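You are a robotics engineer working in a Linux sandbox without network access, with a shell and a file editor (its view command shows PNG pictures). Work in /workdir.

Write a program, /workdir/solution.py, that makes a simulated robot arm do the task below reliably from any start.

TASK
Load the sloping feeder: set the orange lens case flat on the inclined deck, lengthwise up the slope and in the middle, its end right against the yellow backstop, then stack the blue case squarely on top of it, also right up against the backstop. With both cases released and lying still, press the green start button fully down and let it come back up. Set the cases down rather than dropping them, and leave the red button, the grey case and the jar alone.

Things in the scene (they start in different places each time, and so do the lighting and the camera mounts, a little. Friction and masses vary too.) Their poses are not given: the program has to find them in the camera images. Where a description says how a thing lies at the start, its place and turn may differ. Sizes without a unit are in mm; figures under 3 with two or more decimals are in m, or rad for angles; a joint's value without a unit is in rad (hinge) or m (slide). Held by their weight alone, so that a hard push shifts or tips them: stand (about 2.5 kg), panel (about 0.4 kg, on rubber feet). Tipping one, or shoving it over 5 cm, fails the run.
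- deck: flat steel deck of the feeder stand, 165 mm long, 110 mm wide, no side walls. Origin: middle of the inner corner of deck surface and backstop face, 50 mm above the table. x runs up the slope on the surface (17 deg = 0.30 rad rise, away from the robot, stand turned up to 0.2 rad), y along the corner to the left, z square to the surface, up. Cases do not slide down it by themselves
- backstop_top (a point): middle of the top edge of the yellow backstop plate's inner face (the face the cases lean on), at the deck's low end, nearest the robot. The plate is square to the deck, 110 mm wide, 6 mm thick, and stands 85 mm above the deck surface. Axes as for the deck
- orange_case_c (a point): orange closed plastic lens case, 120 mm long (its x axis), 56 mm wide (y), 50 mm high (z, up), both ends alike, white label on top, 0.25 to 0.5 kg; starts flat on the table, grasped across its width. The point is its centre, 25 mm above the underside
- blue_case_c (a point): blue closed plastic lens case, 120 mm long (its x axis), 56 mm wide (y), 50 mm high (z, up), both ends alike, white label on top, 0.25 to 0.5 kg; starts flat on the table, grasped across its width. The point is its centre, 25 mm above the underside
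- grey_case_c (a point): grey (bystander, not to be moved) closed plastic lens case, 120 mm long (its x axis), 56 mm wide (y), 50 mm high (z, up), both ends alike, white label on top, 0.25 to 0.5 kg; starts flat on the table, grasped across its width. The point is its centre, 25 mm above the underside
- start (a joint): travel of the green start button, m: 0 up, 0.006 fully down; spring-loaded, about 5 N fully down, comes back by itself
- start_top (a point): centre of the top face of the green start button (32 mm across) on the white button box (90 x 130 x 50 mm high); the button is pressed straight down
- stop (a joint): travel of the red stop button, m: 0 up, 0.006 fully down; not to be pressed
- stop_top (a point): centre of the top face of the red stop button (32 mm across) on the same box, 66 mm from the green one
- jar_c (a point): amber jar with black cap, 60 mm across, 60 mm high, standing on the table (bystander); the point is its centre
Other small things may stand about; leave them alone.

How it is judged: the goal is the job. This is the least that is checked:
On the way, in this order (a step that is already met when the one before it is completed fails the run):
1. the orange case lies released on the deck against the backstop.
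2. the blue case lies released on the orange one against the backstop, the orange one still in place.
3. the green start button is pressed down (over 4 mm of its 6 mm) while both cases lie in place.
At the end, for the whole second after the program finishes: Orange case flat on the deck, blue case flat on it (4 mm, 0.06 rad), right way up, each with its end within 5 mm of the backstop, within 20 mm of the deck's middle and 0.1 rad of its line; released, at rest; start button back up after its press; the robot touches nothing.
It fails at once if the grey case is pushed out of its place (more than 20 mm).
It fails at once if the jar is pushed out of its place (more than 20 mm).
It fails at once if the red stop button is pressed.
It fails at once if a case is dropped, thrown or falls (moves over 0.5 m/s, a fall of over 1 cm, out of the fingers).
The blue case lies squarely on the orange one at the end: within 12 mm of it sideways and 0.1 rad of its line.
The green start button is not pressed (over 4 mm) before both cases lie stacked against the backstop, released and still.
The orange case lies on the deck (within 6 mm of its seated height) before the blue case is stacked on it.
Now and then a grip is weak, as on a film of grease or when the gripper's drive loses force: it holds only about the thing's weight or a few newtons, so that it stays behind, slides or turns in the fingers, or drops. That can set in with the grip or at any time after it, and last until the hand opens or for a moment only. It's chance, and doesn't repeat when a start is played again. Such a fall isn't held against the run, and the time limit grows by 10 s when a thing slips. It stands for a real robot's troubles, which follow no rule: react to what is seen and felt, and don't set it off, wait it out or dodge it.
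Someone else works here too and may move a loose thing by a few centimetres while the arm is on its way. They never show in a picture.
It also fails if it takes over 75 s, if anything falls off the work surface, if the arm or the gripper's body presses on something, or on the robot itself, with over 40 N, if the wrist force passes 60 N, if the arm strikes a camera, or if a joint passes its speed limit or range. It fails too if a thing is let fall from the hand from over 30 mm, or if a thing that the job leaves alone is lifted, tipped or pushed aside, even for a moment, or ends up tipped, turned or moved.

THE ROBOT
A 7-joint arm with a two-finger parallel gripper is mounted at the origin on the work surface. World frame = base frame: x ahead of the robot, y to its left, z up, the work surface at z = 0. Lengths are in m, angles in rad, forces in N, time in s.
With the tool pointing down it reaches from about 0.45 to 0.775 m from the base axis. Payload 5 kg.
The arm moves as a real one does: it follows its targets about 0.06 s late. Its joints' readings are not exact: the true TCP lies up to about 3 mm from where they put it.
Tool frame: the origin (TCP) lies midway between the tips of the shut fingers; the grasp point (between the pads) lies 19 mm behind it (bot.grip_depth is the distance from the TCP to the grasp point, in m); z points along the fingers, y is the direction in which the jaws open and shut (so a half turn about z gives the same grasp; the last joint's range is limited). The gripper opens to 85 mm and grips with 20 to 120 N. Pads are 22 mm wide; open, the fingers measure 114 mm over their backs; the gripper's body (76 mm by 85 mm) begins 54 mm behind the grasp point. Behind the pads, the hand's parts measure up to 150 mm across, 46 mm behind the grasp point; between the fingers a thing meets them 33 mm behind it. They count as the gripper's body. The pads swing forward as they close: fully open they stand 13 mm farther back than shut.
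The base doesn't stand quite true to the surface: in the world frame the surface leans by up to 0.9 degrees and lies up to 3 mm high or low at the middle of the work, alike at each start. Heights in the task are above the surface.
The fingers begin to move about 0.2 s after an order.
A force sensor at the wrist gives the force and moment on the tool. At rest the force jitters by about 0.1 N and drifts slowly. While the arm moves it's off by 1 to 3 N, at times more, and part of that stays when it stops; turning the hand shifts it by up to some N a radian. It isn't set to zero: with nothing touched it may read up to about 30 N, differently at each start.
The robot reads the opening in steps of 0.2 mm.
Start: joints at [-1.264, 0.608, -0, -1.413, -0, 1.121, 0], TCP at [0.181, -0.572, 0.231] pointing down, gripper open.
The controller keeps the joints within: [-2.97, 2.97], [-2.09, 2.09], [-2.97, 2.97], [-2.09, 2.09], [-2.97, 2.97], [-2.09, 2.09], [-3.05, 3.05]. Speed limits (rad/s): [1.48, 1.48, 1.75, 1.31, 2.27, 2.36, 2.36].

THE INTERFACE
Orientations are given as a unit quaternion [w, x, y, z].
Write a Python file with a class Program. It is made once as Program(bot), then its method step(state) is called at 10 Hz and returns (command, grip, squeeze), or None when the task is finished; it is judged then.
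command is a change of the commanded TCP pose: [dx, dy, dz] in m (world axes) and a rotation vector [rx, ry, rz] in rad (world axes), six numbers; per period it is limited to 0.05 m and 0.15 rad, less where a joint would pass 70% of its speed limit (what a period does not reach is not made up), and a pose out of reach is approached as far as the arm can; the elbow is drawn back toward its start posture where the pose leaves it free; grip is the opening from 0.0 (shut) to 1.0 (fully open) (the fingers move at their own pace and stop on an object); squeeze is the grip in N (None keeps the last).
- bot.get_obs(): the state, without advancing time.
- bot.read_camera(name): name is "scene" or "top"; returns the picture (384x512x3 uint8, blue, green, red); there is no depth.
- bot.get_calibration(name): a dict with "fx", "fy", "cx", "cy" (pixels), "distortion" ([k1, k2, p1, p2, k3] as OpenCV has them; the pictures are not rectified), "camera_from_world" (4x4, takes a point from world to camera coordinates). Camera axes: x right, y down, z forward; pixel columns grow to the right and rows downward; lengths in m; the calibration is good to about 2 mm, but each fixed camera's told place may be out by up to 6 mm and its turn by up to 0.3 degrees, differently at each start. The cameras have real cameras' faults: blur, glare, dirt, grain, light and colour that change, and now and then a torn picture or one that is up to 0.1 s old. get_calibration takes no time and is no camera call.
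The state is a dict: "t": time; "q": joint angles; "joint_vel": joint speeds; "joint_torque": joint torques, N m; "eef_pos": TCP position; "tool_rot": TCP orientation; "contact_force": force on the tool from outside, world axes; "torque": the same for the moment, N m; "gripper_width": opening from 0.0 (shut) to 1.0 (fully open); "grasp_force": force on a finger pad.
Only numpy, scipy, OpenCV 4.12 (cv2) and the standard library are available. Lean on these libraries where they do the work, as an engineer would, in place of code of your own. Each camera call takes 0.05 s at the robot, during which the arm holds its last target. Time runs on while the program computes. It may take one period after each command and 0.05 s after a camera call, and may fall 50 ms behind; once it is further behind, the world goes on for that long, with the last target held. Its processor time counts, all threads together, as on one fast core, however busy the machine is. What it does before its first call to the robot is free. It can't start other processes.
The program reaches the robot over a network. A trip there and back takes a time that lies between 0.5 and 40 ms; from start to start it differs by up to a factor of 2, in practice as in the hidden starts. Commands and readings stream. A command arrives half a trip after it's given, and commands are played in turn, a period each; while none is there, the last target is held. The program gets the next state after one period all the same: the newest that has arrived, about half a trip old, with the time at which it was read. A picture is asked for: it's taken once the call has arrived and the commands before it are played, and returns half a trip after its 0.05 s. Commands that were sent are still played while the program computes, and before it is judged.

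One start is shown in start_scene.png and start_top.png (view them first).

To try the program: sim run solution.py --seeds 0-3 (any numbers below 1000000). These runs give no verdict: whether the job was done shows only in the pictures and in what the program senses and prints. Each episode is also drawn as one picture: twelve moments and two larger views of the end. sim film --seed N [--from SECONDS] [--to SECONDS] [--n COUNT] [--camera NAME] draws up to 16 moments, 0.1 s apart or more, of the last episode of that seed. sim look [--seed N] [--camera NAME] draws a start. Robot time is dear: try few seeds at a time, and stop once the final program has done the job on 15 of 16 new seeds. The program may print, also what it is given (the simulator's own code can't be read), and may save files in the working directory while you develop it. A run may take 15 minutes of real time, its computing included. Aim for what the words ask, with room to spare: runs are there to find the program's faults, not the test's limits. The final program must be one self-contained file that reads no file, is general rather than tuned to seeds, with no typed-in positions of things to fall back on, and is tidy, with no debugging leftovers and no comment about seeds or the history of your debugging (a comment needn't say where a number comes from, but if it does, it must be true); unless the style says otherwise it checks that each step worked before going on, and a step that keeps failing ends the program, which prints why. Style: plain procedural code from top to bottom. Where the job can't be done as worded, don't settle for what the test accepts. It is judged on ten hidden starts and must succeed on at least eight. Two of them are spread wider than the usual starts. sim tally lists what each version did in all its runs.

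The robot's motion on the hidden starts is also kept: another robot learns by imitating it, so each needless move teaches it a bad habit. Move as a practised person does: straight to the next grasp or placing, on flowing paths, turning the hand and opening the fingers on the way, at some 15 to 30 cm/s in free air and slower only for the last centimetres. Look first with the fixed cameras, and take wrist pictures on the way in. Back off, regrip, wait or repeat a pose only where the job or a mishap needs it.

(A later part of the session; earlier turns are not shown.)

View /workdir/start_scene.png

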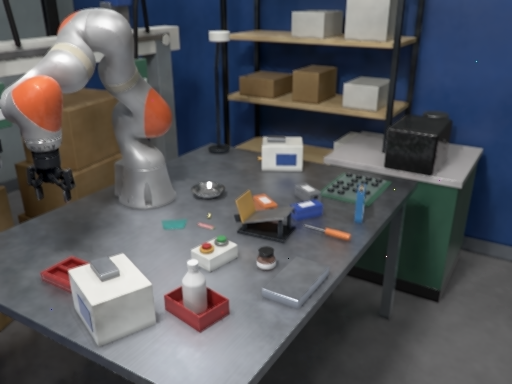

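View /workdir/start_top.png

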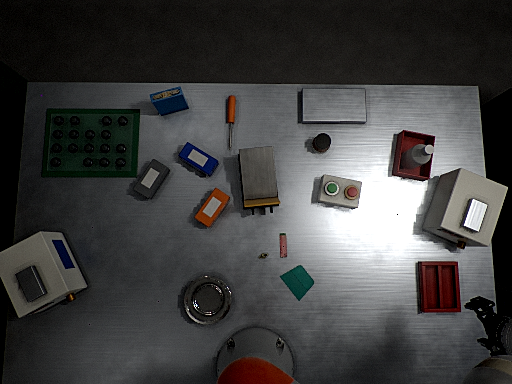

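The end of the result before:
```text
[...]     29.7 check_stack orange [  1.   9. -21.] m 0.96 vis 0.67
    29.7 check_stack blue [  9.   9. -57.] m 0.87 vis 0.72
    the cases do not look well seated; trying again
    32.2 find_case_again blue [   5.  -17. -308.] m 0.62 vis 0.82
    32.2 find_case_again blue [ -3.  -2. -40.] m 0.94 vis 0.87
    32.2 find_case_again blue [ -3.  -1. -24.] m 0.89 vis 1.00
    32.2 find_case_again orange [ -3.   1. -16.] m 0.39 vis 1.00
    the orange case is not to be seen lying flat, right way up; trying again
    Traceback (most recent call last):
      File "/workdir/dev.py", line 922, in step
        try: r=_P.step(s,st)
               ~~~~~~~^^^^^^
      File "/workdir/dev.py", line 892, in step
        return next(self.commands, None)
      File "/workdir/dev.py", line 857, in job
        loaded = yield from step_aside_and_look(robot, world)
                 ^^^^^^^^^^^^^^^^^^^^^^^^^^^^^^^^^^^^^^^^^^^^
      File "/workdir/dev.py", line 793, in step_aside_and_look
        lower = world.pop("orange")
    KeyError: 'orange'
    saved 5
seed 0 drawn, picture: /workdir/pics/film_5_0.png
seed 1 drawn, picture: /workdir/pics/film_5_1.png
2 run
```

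```bash
cd /workdir; cat > show.py <<'E'
import sys,pickle,numpy as np,cv2
from solution import *
from types import SimpleNamespace as NS
D=pickle.load(open('data/run%03d.pkl'%int(sys.argv[1]),'rb'))
def view(i):
    name,ims,cal,st,sh=D['pics'][i]
    class B:
        def read_camera(s,n): return np.median(ims,0)
        def get_obs(s): return st
        def get_calibration(s,n): return cal
    return look(NS(bot=B(),scene_shift=sh),name),np.median(ims,0).astype('u1'),st
if __name__=='__main__':
  tiles=[];S=5
  for who,idx,col,T,r in D['fits']:
    if col in('yellow','green') and len(sys.argv)<3: continue
    for i in idx:
        v,im,st=view(i); sh={'yellow':PLATE_SHAPE,'green':BUTTON_SHAPE}.get(col,CASE_SHAPE)
        big=cv2.resize(im,None,fx=S,fy=S,interpolation=cv2.INTER_CUBIC)
        for s in sh:
            if s is not None: cv2.polylines(big,[cv2.convexHull(((project(v,transform(T,s))+.5)*S-.5).round().astype('i4'))],True,(0,255,0),1)
        u=(project(v,T[None,:3,3])[0]*S)
        t=cv2.getRectSubPix(big,(315,315),tuple(map(float,u))); cv2.putText(t,'%.1f %s %s'%(st['t'],who,col),(3,15),0,.5,(0,255,255)); tiles.append(t)
  while len(tiles)%6: tiles.append(0*tiles[0])
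  cv2.imwrite('v0.png',np.vstack([np.hstack(tiles[i:i+6]) for i in range(0,len(tiles),6)]))
E
cat > tr.py <<'E'
import sys,pickle,numpy as np
np.set_printoptions(precision=1,suppress=True,linewidth=200)
D=pickle.load(open('data/run%03d.pkl'%int(sys.argv[1]),'rb'));f0=D['log'][0][0]['contact_force'];m0=D['log'][0][0]['torque']
for st,T,op,h in D['log']:
    if float(sys.argv[2])<=st['t']<=float(sys.argv[3]): print('%.2f'%st['t'],st['eef_pos']*1e3,'next',T[:3,3]*1e3,'F',st['contact_force']-f0,'M',(st['torque']-m0)*100,'w %.1f/%.0f g %.1f'%(st['gripper_width']*85,op*1e3,st['grasp_force']))
E
python3 show.py 5; python3 tr.py 4 4 10.3; python3 tr.py 4 13 15.2;python3 tr.py 4 22 26
```

View /workdir/v0.png

View /workdir/pics/film_5_0.png

```text
4.01 [552.7  56.8  78.4] next [552.8  56.8  67. ] F [-0.7  0.8 -0.5] M [-18.4 -12.8  -4.9] w 85.0/85 g 0.0
4.17 [552.9  56.8  71.2] next [552.8  56.8  54.3] F [-0.6 -0.3  0.9] M [-16.  -12.5  -5.7] w 85.0/85 g 0.0
4.27 [552.9  56.8  62.3] next [552.8  56.8  40.2] F [-0.2 -0.5  0.7] M [-18.2 -12.1  -4.1] w 85.0/85 g 0.0
4.37 [552.9  56.8  49.1] next [552.8  56.8  26.3] F [-1.3  0.3 -0.4] M [-18.6 -11.5  -6.7] w 85.0/85 g 0.0
4.47 [552.8  56.8  35. ] next [552.8  56.8  17.1] F [-0.5  0.8 -0.5] M [-19.6 -12.4  -5.3] w 85.0/85 g 0.0
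4.57 [552.7  56.8  22.8] next [552.8  56.8  13.9] F [-0.2  0.3 -0.9] M [-20.  -11.5  -5.4] w 85.0/0 g 0.0
4.67 [552.5  56.8  15.7] next [552.8  56.8  13.9] F [-0.9 -0.4 -1.2] M [-19.1 -11.4  -5.3] w 85.0/0 g 0.0
4.77 [552.6  56.8  13.7] next [552.8  56.8  13.9] F [-0.8 -0.  -0.4] M [-20.  -12.8  -5.3] w 85.0/0 g 0.0
4.87 [552.7  56.8  13.8] next [552.8  56.8  13.9] F [-0.7  0.   0.1] M [-20.9 -11.2  -6.4] w 75.1/0 g 0.0
4.97 [552.7  56.7  13.9] next [552.8  56.8  13.9] F [-1.3 -0.6  1.3] M [-32.    9.6  -1.9] w 61.2/0 g 0.6
5.07 [552.9  56.8  14. ] next [552.8  56.8  13.9] F [-1.4 -0.6  4.6] M [-12.7   2.3  -2.1] w 55.4/0 g 38.2
5.17 [552.9  56.8  14. ] next [552.8  56.8  18.2] F [-1.3 -0.9  5.2] M [-15.9  -2.7  -2.7] w 55.4/0 g 38.3
5.27 [552.6  56.8  15.4] next [552.8  56.8  27.3] F [-0.4 -0.5 -3.9] M [-27.  -18.3  -4.7] w 55.2/0 g 37.7
5.37 [552.5  56.8  21.4] next [552.8  56.8  43.9] F [-0.8  0.2 -3.7] M [-25.4 -17.4  -5.4] w 55.2/0 g 37.7
5.47 [552.5  56.8  33.2] next [552.8  56.8  67.1] F [-1.2  0.2 -4.2] M [-25.9 -18.3  -5.9] w 55.2/0 g 37.7
5.57 [552.5  56.8  52.3] next [552.8  56.8  94.8] F [-1.1 -0.7 -3.6] M [-25.9 -20.2  -4.7] w 55.2/0 g 37.7
5.67 [552.6  56.8  77.2] next [552.8  56.4 116.8] F [ 0.9  0.2 -3. ] M [-26.5 -23.7  -5.6] w 55.2/0 g 37.7
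5.77 [552.9  56.6 103. ] next [554.1  49.1 132.8] F [ 0.3 -0.5 -2.2] M [-24.5 -19.1  -5.4] w 55.2/0 g 37.7
5.87 [553.5  53.8 122.9] next [556.5  32.3 144.3] F [ 0.   0.1 -2.1] M [-15.9 -19.9  -6.3] w 55.2/0 g 37.7
5.97 [555.2  43.1 137.1] next [559.2   8.  150.9] F [ 1.   1.4 -1.1] M [-11.4 -16.   -5.4] w 55.2/0 g 37.7
6.07 [557.7  23.5 146.8] next [560.9 -20.8 153.6] F [-0.3  2.2 -2. ] M [-11.3 -11.1  -3.6] w 55.2/0 g 37.7
6.17 [560.1  -2.6 151.9] next [561.2 -50.1 153.8] F [-1.   0.1 -1.7] M [-11.5  -5.1  -4.7] w 55.2/0 g 37.7
6.27 [561.2 -31.7 153.6] next [560.1 -76.4 153. ] F [-2.1 -0.6 -2.8] M [-11.    3.6  -2.2] w 55.2/0 g 37.7
6.37 [560.9 -60.  153.4] next [558.4 -97.  151.6] F [-1.1 -1.1 -3.5] M [-14.   11.3  -3. ] w 55.2/0 g 37.7
6.47 [559.4 -84.3 152.3] next [ 556.7 -112.   149.4] F [-2.  -1.5 -3.2] M [-13.8  20.4  -3. ] w 55.2/0 g 37.7
6.57 [ 557.6 -102.8  150.6] next [ 555.3 -121.8  146.3] F [-2.2 -1.9 -3.7] M [-12.6  27.7  -2.6] w 55.2/0 g 37.7
6.67 [ 556.  -115.9  148.1] next [ 554.8 -125.1  140.7] F [-0.3 -0.9 -3.4] M [-10.9  33.6  -2.3] w 55.2/0 g 37.7
6.77 [ 554.9 -123.4  144.1] next [ 554.8 -125.1  128.4] F [-1.6 -1.5 -3.5] M [-13.6  38.3  -2.8] w 55.2/0 g 37.7
6.87 [ 554.8 -125.3  136. ] next [ 554.8 -125.1  118.4] F [-1.2 -0.3 -1.5] M [-6.9 36.3 -1.8] w 55.2/0 g 37.7
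6.97 [ 554.7 -125.2  124.6] next [ 554.8 -125.1  115.1] F [-1.3 -0.3 -3.6] M [-6.4 37.5 -0.9] w 55.2/0 g 37.7
7.07 [ 554.5 -125.1  116.9] next [ 554.1 -125.   112.4] F [-1.5 -0.2 -4.1] M [-5.  39.1 -1. ] w 55.2/0 g 37.7
7.23 [ 554.5 -125.1  113.9] next [ 552.4 -124.7  105.9] F [-0.7  0.4 -3. ] M [-5.7 32.4 -1.1] w 55.2/0 g 37.7
7.33 [ 553.4 -124.9  109.9] next [ 550.6 -124.3   99. ] F [-0.7 -0.6 -3. ] M [-6.8 35.  -2.2] w 55.2/0 g 37.7
7.43 [ 551.6 -124.5  103.2] next [ 548.8 -124.    92.3] F [-1.  -0.1 -3.5] M [-7.4 35.6 -1.4] w 55.2/0 g 37.7
7.53 [ 549.8 -124.2   96.4] next [ 547.9 -123.8   88.8] F [-0.6  0.3 -3.4] M [-5.2 33.2 -2.3] w 55.2/0 g 37.7
7.63 [ 548.3 -123.9   90.8] next [ 547.  -123.6   88.5] F [-1.3  0.  -4. ] M [-3.  37.5  0.3] w 55.2/0 g 37.7
7.73 [ 547.3 -123.6   88.5] next [ 546.2 -123.4   88.3] F [-0.9  0.3 -3.8] M [-5.4 36.4 -2.7] w 55.2/0 g 37.7
7.83 [ 546.6 -123.5   88.3] next [ 545.4 -123.3   88. ] F [-0.8  0.1 -3.2] M [-5.3 32.9 -1.8] w 55.2/0 g 37.7
7.93 [ 545.7 -123.3   88. ] next [ 544.5 -123.1   87.7] F [-0.5  0.3 -3.4] M [-6.4 34.1 -2.1] w 55.2/0 g 37.7
8.03 [ 544.9 -123.2   87.8] next [ 543.7 -122.9   87.5] F [-0.9 -0.3 -3.5] M [-6.2 34.3 -1.6] w 55.2/0 g 37.7
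8.13 [ 544.1 -123.    87.5] next [ 542.8 -122.8   87.2] F [-0.7 -0.2 -3.5] M [-5.  34.6  0.4] w 55.2/0 g 37.7
8.23 [ 543.2 -122.9   87.3] next [ 542.  -122.6   86.9] F [-0.9 -0.2 -2.9] M [-6.5 35.2 -2. ] w 55.2/0 g 37.7
8.33 [ 542.4 -122.7   87. ] next [ 541.1 -122.4   86.7] F [-0.9 -0.8 -2.9] M [-5.8 33.6 -2.3] w 55.2/0 g 37.7
8.43 [ 541.5 -122.5   86.7] next [ 540.3 -122.3   86.4] F [-1.3 -0.6 -3.1] M [-6.2 34.5 -0.6] w 55.2/0 g 37.7
8.53 [ 540.7 -122.3   86.5] next [ 539.4 -122.1   86.1] F [-0.8  0.  -3.3] M [-6.8 34.3 -2.3] w 55.2/0 g 37.7
8.63 [ 539.8 -122.2   86.2] next [ 538.6 -121.9   85.9] F [-0.9 -0.6 -3.7] M [-7.4 34.5 -1.8] w 55.2/0 g 37.7
8.73 [ 539.  -122.    85.9] next [ 539.3 -122.1   86.1] F [ 2.4 -0.7 -1.5] M [-19.9 -26.2   6.1] w 55.2/0 g 37.8
8.83 [ 539. -122.   86.] next [ 539.5 -122.1   85.5] F [ 0.3 -0.7 -3.2] M [-15.6   5.7   1.8] w 55.2/0 g 37.7
8.93 [ 539.3 -122.1   85.8] next [ 539.7 -122.2   85. ] F [-1.3 -0.3 -3.2] M [-7.3 34.4 -1.8] w 55.2/0 g 37.7
9.03 [ 539.4 -122.1   85.2] next [ 539.8 -122.2   84.4] F [-1.1 -0.6 -2.9] M [-7.9 35.4 -1.2] w 55.2/0 g 37.7
9.13 [ 539.6 -122.1   84.6] next [ 540.  -122.2   83.8] F [-1.2 -0.5 -3.3] M [-7.6 35.8 -2.6] w 55.2/0 g 37.7
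9.23 [ 539.8 -122.2   84. ] next [ 540.2 -122.3   83.2] F [-1.3 -0.4 -3.2] M [-7.2 34.8 -1.8] w 55.2/0 g 37.7
9.33 [ 539.9 -122.2   83.5] next [ 540.3 -122.3   82.7] F [-1.  -0.3 -3.2] M [-6.6 35.7 -1.3] w 55.2/0 g 37.7
9.43 [ 540.1 -122.2   82.9] next [ 540.5 -122.3   82.1] F [-1.1 -0.3 -3.2] M [-6.8 36.9 -1.6] w 55.2/0 g 37.7
9.53 [ 540.2 -122.2   82.5] next [ 540.3 -122.3   82.8] F [-11.7   3.1  21.2] M [-12.2 159.4 -17.1] w 55.4/0 g 40.8
9.63 [ 540.3 -122.3   82.6] next [ 540.3 -122.3   82.8] F [-3.9  0.1  3.5] M [-22.4  65.5  -6.6] w 55.2/85 g 38.5
9.73 [ 540.2 -122.3   82.8] next [ 540.3 -122.3   82.8] F [-0.7 -0.6 -3.3] M [-11.4  24.   -0.1] w 55.2/85 g 37.6
9.83 [ 540.2 -122.3   82.8] next [ 540.3 -122.3   82.8] F [-0.3 -1.  -2.9] M [-14.   17.6   3. ] w 55.2/85 g 37.6
9.93 [ 540.3 -122.3   82.8] next [ 540.3 -122.3   86.4] F [-1.3 -0.6 -0.1] M [-8.3 25.1 -1.6] w 65.9/85 g 0.0
10.10 [ 540.2 -122.2   84.1] next [ 540.3 -122.3   96.6] F [-0.7 -0.3 -0.3] M [-7.6 23.7 -1.5] w 84.9/85 g 0.0
10.20 [ 540.1 -122.2   90.1] next [ 540.3 -122.3  112.6] F [-1.5  0.2 -1.8] M [-8.2 25.2 -1.2] w 85.0/85 g 0.0
10.30 [ 540.1 -122.2  102.4] next [ 540.3 -122.3  124. ] F [-0.8 -0.6 -0.5] M [-7.1 24.  -1. ] w 85.0/85 g 0.0
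13.03 [386.  277.1  72.1] next [385.6 277.8  65.2] F [-0.1  0.1  0.1] M [ 2.3  1.9 -0.2] w 85.0/85 g 0.0
13.20 [385.7 277.9  69.6] next [385.6 277.8  52.5] F [-0.1  0.2  1.3] M [ 0.1  0.6 -1. ] w 85.0/85 g 0.0
13.30 [385.8 277.9  60.5] next [385.6 277.8  38.4] F [ 0.5 -0.   0.1] M [-0.7  0.2  1.6] w 85.0/85 g 0.0
13.40 [385.7 277.9  47.3] next [385.6 277.8  24.5] F [-0.3  0.3  0.1] M [0.4 3.5 1.1] w 85.0/85 g 0.0
13.50 [385.6 277.8  33.2] next [385.6 277.8  15.3] F [-0.5  0.7 -0.1] M [-0.1  1.2 -0.3] w 85.0/85 g 0.0
13.60 [385.5 277.7  21. ] next [385.6 277.8  12.1] F [-0.3  0.1 -1. ] M [0.2 1.3 0.1] w 85.0/0 g 0.0
13.70 [385.4 277.7  14. ] next [385.6 277.8  12.1] F [-0.2  0.  -0.8] M [-1.1  1.  -0.7] w 85.0/0 g 0.0
13.80 [385.5 277.7  12. ] next [385.6 277.8  12.1] F [-0.1  0.1 -0.3] M [ 0.5 -0.5 -0.1] w 85.0/0 g 0.0
13.90 [385.5 277.7  12. ] next [385.6 277.8  12.1] F [-0.1  0.3  0.1] M [ 0.4 -0.2 -0.3] w 75.1/0 g 0.0
14.00 [385.4 277.7  12.1] next [385.6 277.8  12.1] F [ 1.6  1.8 -0.3] M [ 7.6 -7.3  0.3] w 61.2/0 g 0.1
14.10 [385.6 277.8  12.3] next [385.6 277.8  12.1] F [-2.9 -1.3 14.2] M [-35.6  53.7 -10.2] w 56.3/0 g 33.5
14.20 [385.6 277.8  12.3] next [385.6 277.8  16.8] F [-2.6 -1.2 14. ] M [-35.4  54.8  -9.4] w 56.3/0 g 33.4
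14.30 [385.4 277.7  13.8] next [385.6 277.8  12.1] F [-0.4  0.4 -4.5] M [3.2 5.6 0.5] w 56.3/0 g 37.2
14.40 [385.7 277.9  15.1] next [385.6 277.8  17.4] F [ 0.4 -0.5 -2.4] M [ 3.  -1.   1.3] w 56.3/0 g 37.2
14.50 [385.3 277.6  13.9] next [385.6 277.8  26.3] F [-0.3  0.4 -4.8] M [2.5 5.  0.9] w 56.3/0 g 37.2
14.60 [385.3 277.6  20.5] next [385.6 277.8  43.6] F [-0.1  0.3 -4.3] M [3.8 1.5 0.1] w 56.3/0 g 37.2
14.70 [385.3 277.6  32.5] next [385.6 277.8  68.1] F [-0.2  0.1 -5.4] M [ 3.3  3.8 -0.7] w 56.3/0 g 37.2
14.80 [385.4 277.7  52.5] next [385.6 277.8  97.7] F [-0.3  0.  -4. ] M [ 4.4  1.4 -0.4] w 56.3/0 g 37.2
14.90 [385.5 277.8  78.9] next [385.6 277.8 127.5] F [-1.1 -0.3 -5.2] M [4.4 1.4 0.5] w 56.3/0 g 37.2
15.00 [385.6 277.9 108.7] next [385.6 277.7 152.3] F [-0.6 -0.3 -4.6] M [4.7 0.6 0.7] w 56.3/0 g 37.2
15.10 [385.7 277.9 136.8] next [389.8 273.6 170.6] F [-0.5  1.5 -2.3] M [4.2 1.3 0.8] w 56.3/0 g 37.2
15.20 [387.3 276.4 159.2] next [401.8 261.4 185.4] F [-0.4  0.4 -3. ] M [7.9 5.3 0.7] w 56.3/0 g 37.2
22.03 [ 552.8 -378.1  155.7] next [ 552.7 -377.8  125.1] F [-1.5 -0.3  1.6] M [-14.4  -4.3  -6.5] w 0.0/0 g 0.0
22.13 [ 552.8 -377.9  137.7] next [ 552.7 -377.8  111.2] F [-1.  -0.5  0.4] M [-13.   -5.2  -7.3] w 0.0/0 g 0.0
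22.23 [ 552.6 -377.7  119.9] next [ 552.7 -377.8  103.9] F [-2.  -0.5  0.2] M [-11.7  -4.1  -7.1] w 0.0/0 g 0.0
22.33 [ 552.5 -377.6  108.2] next [ 552.7 -377.8   98.5] F [-0.4  0.4 -0.7] M [-12.4  -4.6  -8.6] w 0.0/0 g 0.0
22.50 [ 552.7 -377.8  101.9] next [ 552.7 -377.8   92. ] F [-1.  -0.2  1. ] M [-14.6  -5.6  -7. ] w 0.0/0 g 0.0
22.60 [ 552.7 -377.8   96.2] next [ 552.7 -377.8   85.5] F [-1.9  0.   0.6] M [-12.8  -3.5  -7.3] w 0.0/0 g 0.0
22.70 [ 552.7 -377.8   89.6] next [ 552.7 -377.8   79.1] F [-0.9  0.1  0.1] M [-13.   -5.2  -8.5] w 0.0/0 g 0.0
22.80 [ 552.7 -377.8   83.1] next [ 552.7 -377.8   75.9] F [-1.   0.4 -0.2] M [-10.6  -5.2  -6.4] w 0.0/0 g 0.0
22.90 [ 552.6 -377.7   77.8] next [ 552.7 -377.8   74.7] F [-1.1  0.4 -0.2] M [-11.4  -5.3  -7.3] w 0.0/0 g 0.0
23.00 [ 552.6 -377.7   75.4] next [ 552.7 -377.8   74.1] F [-1.3 -0.6  0.1] M [-12.4  -3.5  -6.5] w 0.0/0 g 0.0
23.10 [ 552.6 -377.8   74.4] next [ 552.7 -377.8   73.5] F [-1.2 -0.4  0.2] M [-14.4  -4.2  -7.9] w 0.0/0 g 0.0
23.20 [ 552.7 -377.8   73.9] next [ 552.7 -377.8   72.9] F [-2.  -0.1  1.7] M [-8.8  5.5 -6.7] w 0.0/0 g 0.7
23.30 [ 552.7 -377.8   73.4] next [ 552.7 -377.8   72.3] F [-1.8 -0.   2.1] M [-10.4  10.1  -6.7] w 0.0/0 g 0.9
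23.40 [ 552.6 -377.8   72.8] next [ 552.7 -377.8   71.7] F [-1.9 -0.2  2.3] M [-13.1  13.   -6.5] w 0.0/0 g 1.1
23.50 [ 552.7 -377.8   72.2] next [ 552.7 -377.8   71.1] F [-2.   0.1  2.5] M [-12.6  14.4  -6.9] w 0.0/0 g 1.2
23.60 [ 552.7 -377.8   71.6] next [ 552.7 -377.8   70.5] F [-1.8 -0.2  2.8] M [-12.5  16.   -8.8] w 0.0/0 g 1.4
23.70 [ 552.7 -377.8   71. ] next [ 552.7 -377.8   69.9] F [-2.5 -0.3  3.6] M [-11.   18.2  -7. ] w 0.0/0 g 1.6
23.80 [ 552.7 -377.8   70.4] next [ 552.7 -377.8   69.3] F [-2.1 -0.1  3.5] M [-9.8 19.5 -8.4] w 0.0/0 g 1.8
23.90 [ 552.7 -377.8   69.8] next [ 552.7 -377.8   68.7] F [-2.2  0.   3.7] M [-8.4 19.9 -6.2] w 0.0/0 g 1.9
24.00 [ 552.7 -377.8   69.2] next [ 552.7 -377.8   68.1] F [-2.6 -0.1  3.9] M [-8.4 21.8 -6.7] w 0.0/0 g 2.1
24.10 [ 552.7 -377.8   68.7] next [ 552.7 -377.8   67.5] F [-2.2  0.1  4.2] M [-6.6 23.2 -7.4] w 0.0/0 g 2.3
24.20 [ 552.7 -377.9   68.1] next [ 552.7 -377.8   68.5] F [-2.4  0.3  7.3] M [-0.9 26.8 -7.6] w 0.0/0 g 3.9
24.30 [ 552.7 -377.9   68.2] next [ 552.7 -377.8   71.5] F [-2.6  0.2  4.4] M [-0.1 35.3 -8. ] w 0.0/0 g 2.4
24.40 [ 552.6 -377.8   69.7] next [ 552.7 -377.8   80.2] F [-2.2 -0.2  3.5] M [-9.3 18.3 -7.6] w 0.0/0 g 1.9
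24.50 [ 552.6 -377.8   74.7] next [ 552.7 -377.8   91.2] F [-1.4 -0.8 -0.8] M [-13.   -3.   -5.4] w 0.0/0 g 0.0
24.60 [ 552.6 -377.7   84.2] next [ 552.7 -377.8  102.2] F [-1.2 -0.1  0.3] M [-11.6  -2.9  -7.2] w 0.0/0 g 0.0
24.70 [ 552.7 -377.8   95.3] next [ 552.7 -377.8  111. ] F [-1.7 -0.1 -0.4] M [-13.1  -3.   -7.7] w 0.0/0 g 0.0
24.80 [ 552.7 -377.8  105.6] next [ 552.7 -377.8  113.9] F [-1.6  0.1  0.3] M [-11.4  -4.5  -7.6] w 0.0/0 g 0.0
24.90 [ 552.8 -377.9  112.3] next [ 552.7 -377.8  113.9] F [-1.3 -0.1  0.5] M [-13.2  -2.   -6.9] w 0.0/0 g 0.0
```

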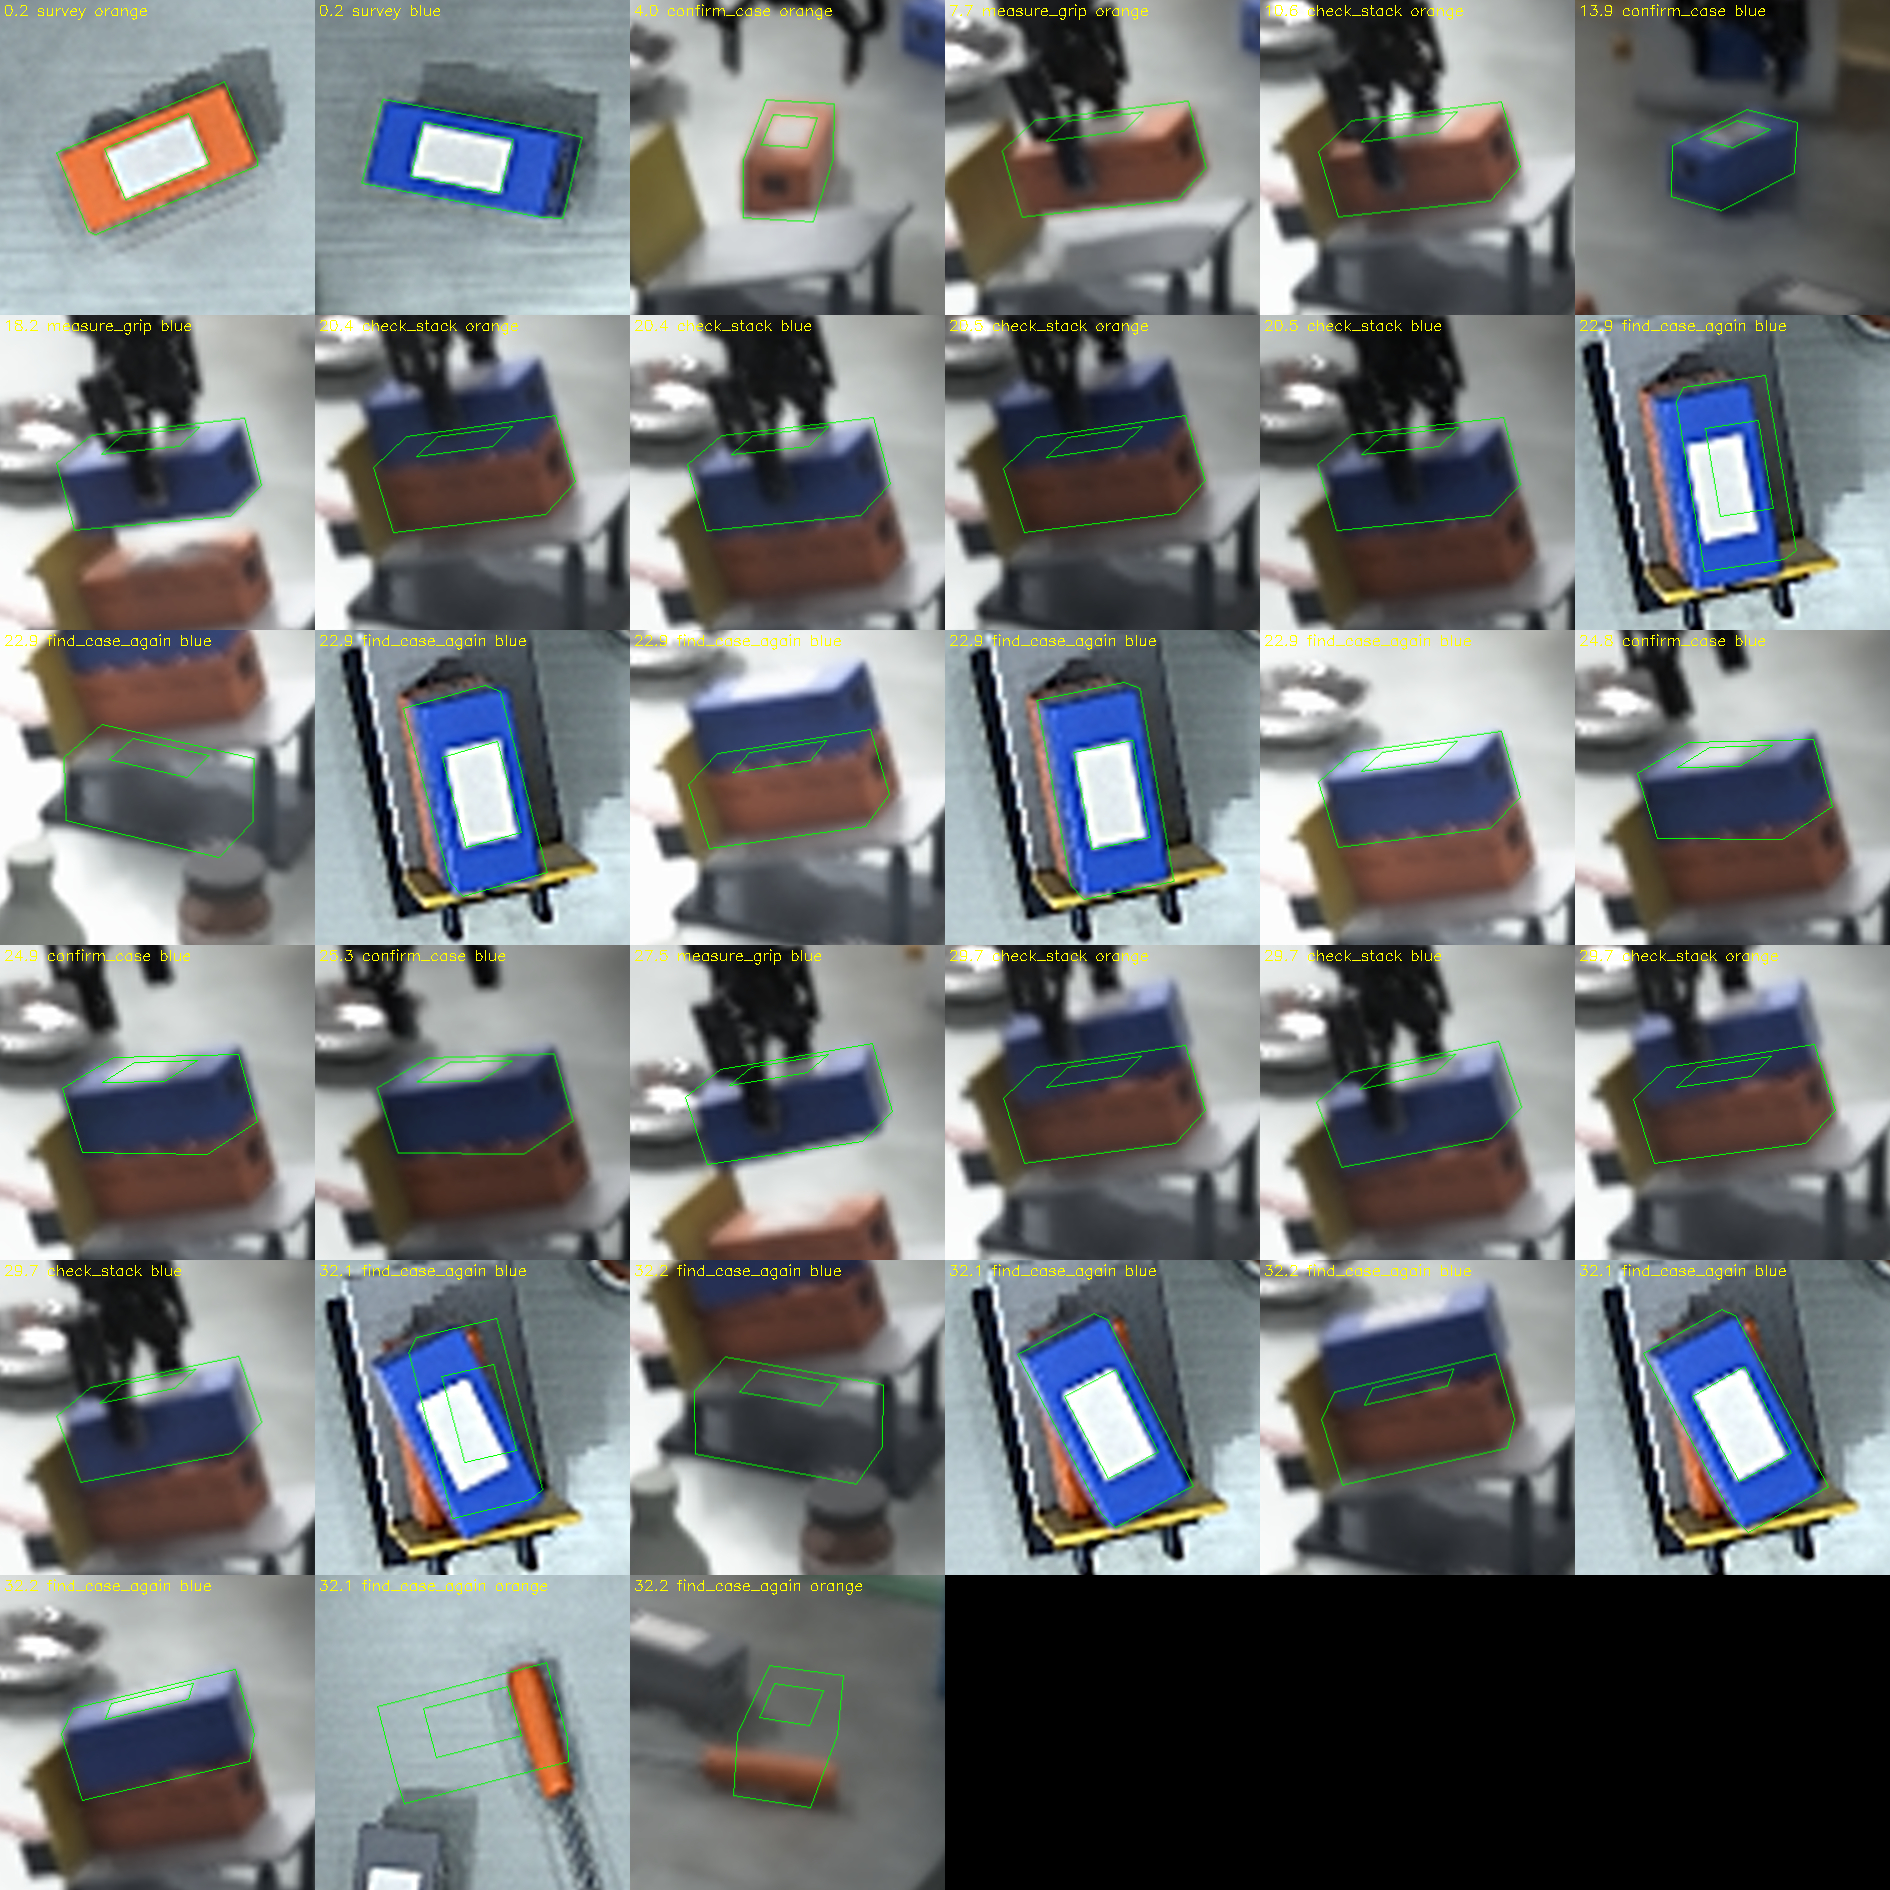

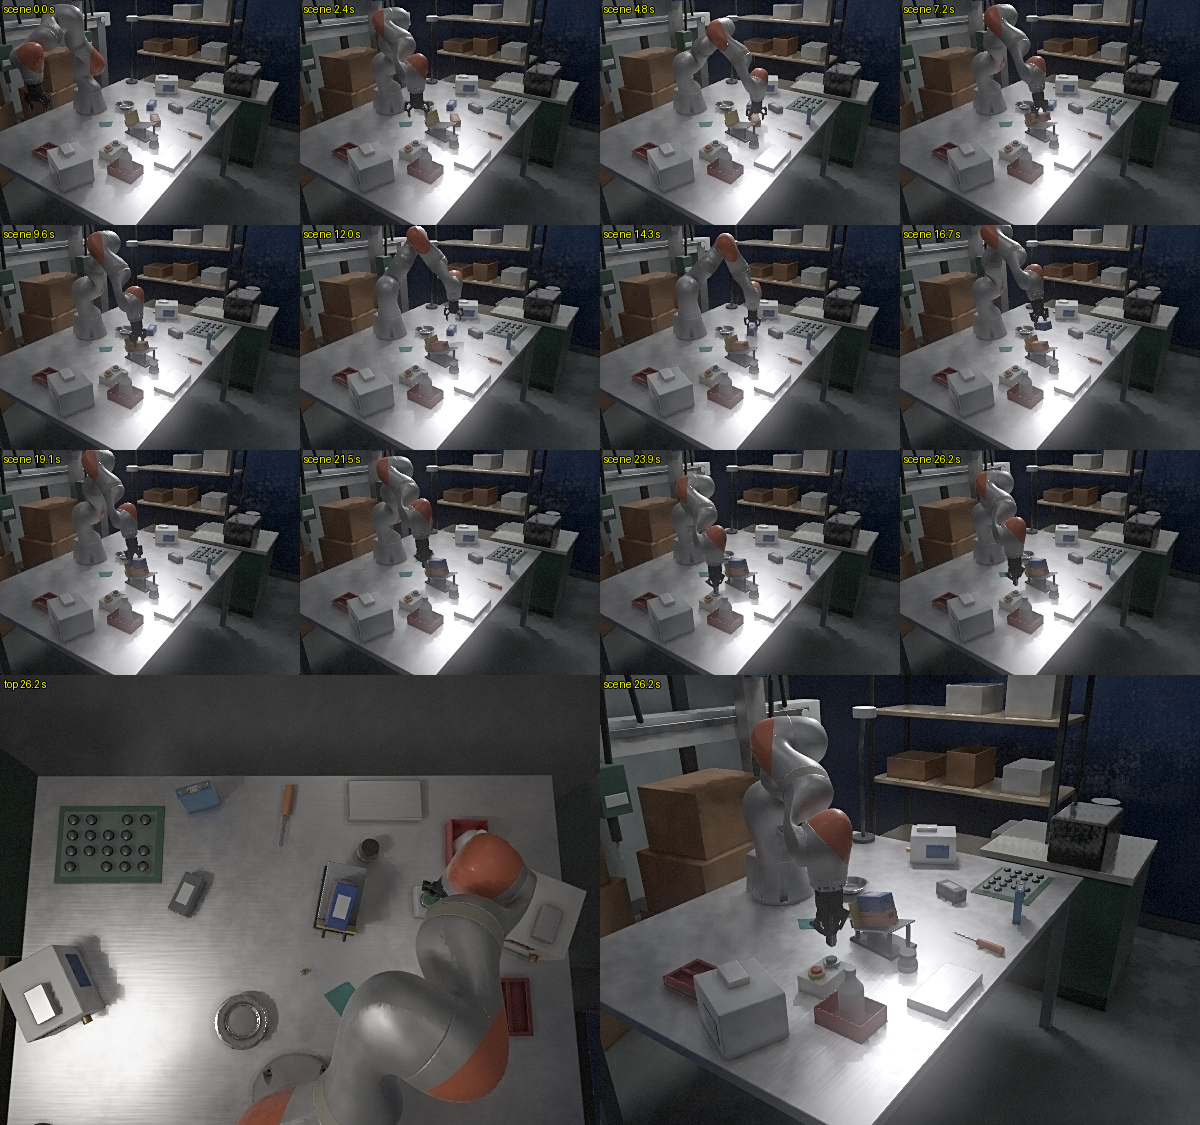

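```bash
cd /workdir; cat > t4.py <<'E'
import sys; sys.argv=['',5]
from show import *
for who,idx,col,T,r in D['fits']:
    if who=='find_case_again': print((np.linalg.inv(D['world']['deck'])@T)[:3,3].round(4),r[1])
im=[cv2.resize(cv2.imread('looks/top_%d.png'%i)[304:384,195:320],None,fx=3,fy=3,interpolation=cv2.INTER_CUBIC) for i in range(30)]
cv2.imwrite('v0.png',np.vstack([np.hstack(im[i*5:i*5+5]) for i in range(6)]))
E
python3 t4.py; python3 tr.py 5 4.5 5.5;python3 tr.py 5 14.3 15.3; python3 tr.py 5 25.5 26.8
```

View /workdir/v0.png

```text
[ 0.0453 -0.023  -0.04  ] 0.6619722975771343
[0.052  0.0012 0.025 ] 0.0
[0.0608 0.0082 0.075 ] 0.8896473946672852
[ 0.0504 -0.0217 -0.0416] 0.6168108846111334
[0.0562 0.0007 0.025 ] 0.9387167794196452
[0.0644 0.0092 0.075 ] 0.8902499169949294
[ 0.303   0.1765 -0.1201] 0.3938868782830425
4.57 [461.   77.4  15.2] next [461.1  77.4  13.3] F [ 0.5  0.4 -0.7] M [1.1 2.5 0.1] w 85.0/0 g 0.0
4.67 [461.   77.4  13.2] next [461.1  77.4  13.3] F [-0.   0.  -0.1] M [ 0.4  0.3 -1.6] w 85.0/0 g 0.0
4.77 [461.1  77.4  13.3] next [461.1  77.4  13.3] F [0.  0.6 0.2] M [-0.1  2.2 -2.2] w 75.1/0 g 0.0
4.87 [461.1  77.4  13.3] next [461.1  77.4  13.3] F [0.2 0.2 0.3] M [-1.8  1.4 -1.1] w 61.2/0 g 0.0
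4.97 [461.2  77.5  13.4] next [461.1  77.4  13.3] F [-1.  -0.1  6. ] M [-0.3  7.6 -1.4] w 55.4/0 g 36.9
5.07 [461.2  77.4  13.4] next [461.1  77.4  17.6] F [-0.9 -0.3  6.4] M [-0.7  7.8 -0.5] w 55.4/0 g 36.9
5.17 [461.   77.4  14.9] next [461.1  77.4  26.5] F [-0.2  0.3 -2.8] M [ 2.8  4.4 -1.2] w 55.2/0 g 37.7
5.27 [460.9  77.4  20.8] next [461.1  77.4  42.8] F [ 0.3  0.6 -3.9] M [2.3 2.4 0.4] w 55.2/0 g 37.7
5.37 [460.9  77.4  32.4] next [461.1  77.4  65.6] F [-0.1 -0.  -3.6] M [ 2.5  1.8 -1.5] w 55.2/0 g 37.7
5.47 [461.   77.4  51.1] next [461.1  77.4  92.8] F [ 0.   0.3 -3.5] M [ 2.9  1.8 -0.2] w 55.2/0 g 37.7
14.36 [427.6 430.1  20.3] next [427.7 430.1  11.4] F [-1.1  1.2 -0.4] M [-13.    5.1  -9.5] w 85.0/0 g 0.0
14.46 [427.5 430.   13.2] next [427.7 430.1  11.4] F [-0.7  2.  -1.3] M [-13.    5.8  -7. ] w 85.0/0 g 0.0
14.56 [427.6 430.   11.2] next [427.7 430.1  11.4] F [-0.4  1.7 -0.4] M [ -9.9   4.9 -11.3] w 85.0/0 g 0.0
14.66 [427.6 430.1  11.3] next [427.7 430.1  11.4] F [-0.3  1.6 -0.1] M [-10.7   4.5  -8.8] w 75.1/0 g 0.0
14.76 [427.8 430.1  11.4] next [427.7 430.1  11.4] F [0.4 2.1 1.3] M [-16.1 -40.1  -6.7] w 61.2/0 g 1.2
14.86 [427.9 430.3  11.6] next [427.7 430.1  11.4] F [-0.2  1.6  5.6] M [-15.3  -4.1  -9.7] w 55.4/0 g 38.2
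14.96 [427.9 430.3  11.6] next [427.7 430.1  14.9] F [-0.1  1.5  5.8] M [-16.9  -8.9 -10.9] w 55.4/0 g 38.2
15.06 [427.6 430.   12.6] next [427.7 430.1  24.7] F [-0.5  1.6 -4.6] M [-11.2   5.4  -9.3] w 55.2/0 g 37.7
15.16 [427.4 429.9  18.3] next [427.7 430.1  41.3] F [-0.6  1.2 -4.9] M [-9.9  4.2 -9.5] w 55.2/0 g 37.8
15.26 [427.5 429.9  30.6] next [427.7 430.1  61.5] F [-0.4  1.9 -5.3] M [-10.2   4.9 -10.3] w 55.2/0 g 37.8
25.54 [ 532.5 -138.1  176. ] next [ 538.7 -136.9  154.7] F [ 0.1  0.3 -0.1] M [ -7.7  39.7 -14.6] w 85.0/85 g 0.0
25.64 [ 536.3 -137.4  163.3] next [ 542.8 -136.2  141.5] F [0.3 0.5 0.4] M [ -6.9  40.1 -13.5] w 85.0/85 g 0.0
25.74 [ 540.3 -136.6  149.8] next [ 545.5 -135.7  132.7] F [ 0.3 -0.  -0.3] M [ -7.6  37.9 -14.8] w 85.0/85 g 0.0
25.84 [ 543.7 -136.   138.1] next [ 546.4 -135.5  129.6] F [ 0.9  1.1 -0.1] M [ -5.2  41.1 -14.2] w 85.0/0 g 0.0
25.94 [ 545.7 -135.5  131.4] next [ 546.4 -135.5  129.6] F [ 0.7  0.8 -0.2] M [ -5.9  39.1 -15.2] w 85.0/0 g 0.0
26.04 [ 546.3 -135.4  129.5] next [ 546.4 -135.5  129.6] F [0.6 0.4 0. ] M [ -7.9  40.5 -13.8] w 85.0/0 g 0.0
26.14 [ 546.4 -135.6  129.6] next [ 546.4 -135.5  129.6] F [-0.3 -1.4  1.2] M [-45.2  46.1 -22.7] w 75.1/0 g 0.8
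26.24 [ 546.4 -135.6  129.8] next [ 546.4 -135.5  129.6] F [-8.8  1.8 26.4] M [37.  73.1 26.3] w 62.8/0 g 29.0
26.34 [ 546.5 -135.6  130. ] next [ 546.4 -135.5  132.9] F [-5.9  1.  15.9] M [-0.9 71.4  7.8] w 62.8/0 g 30.5
26.44 [ 546.4 -135.5  130.9] next [ 546.4 -135.5  129.6] F [ 0.8  0.6 -4.2] M [-10.   53.4 -13.8] w 62.5/0 g 34.1
26.54 [ 546.4 -135.5  131.6] next [ 546.4 -135.5  132.8] F [ 0.2  0.4 -3. ] M [-11.6  59.1 -15.3] w 62.5/0 g 34.1
26.64 [ 546.3 -135.4  130.8] next [ 546.4 -135.5  142.5] F [ 1.4  1.  -3.9] M [ -8.5  41.  -11.7] w 62.5/0 g 34.3
26.74 [ 546.  -135.4  136.1] next [ 547.7 -136.5  154.8] F [-0.3  0.4 -4.2] M [-10.9  66.1 -15.2] w 62.5/0 g 34.2
```

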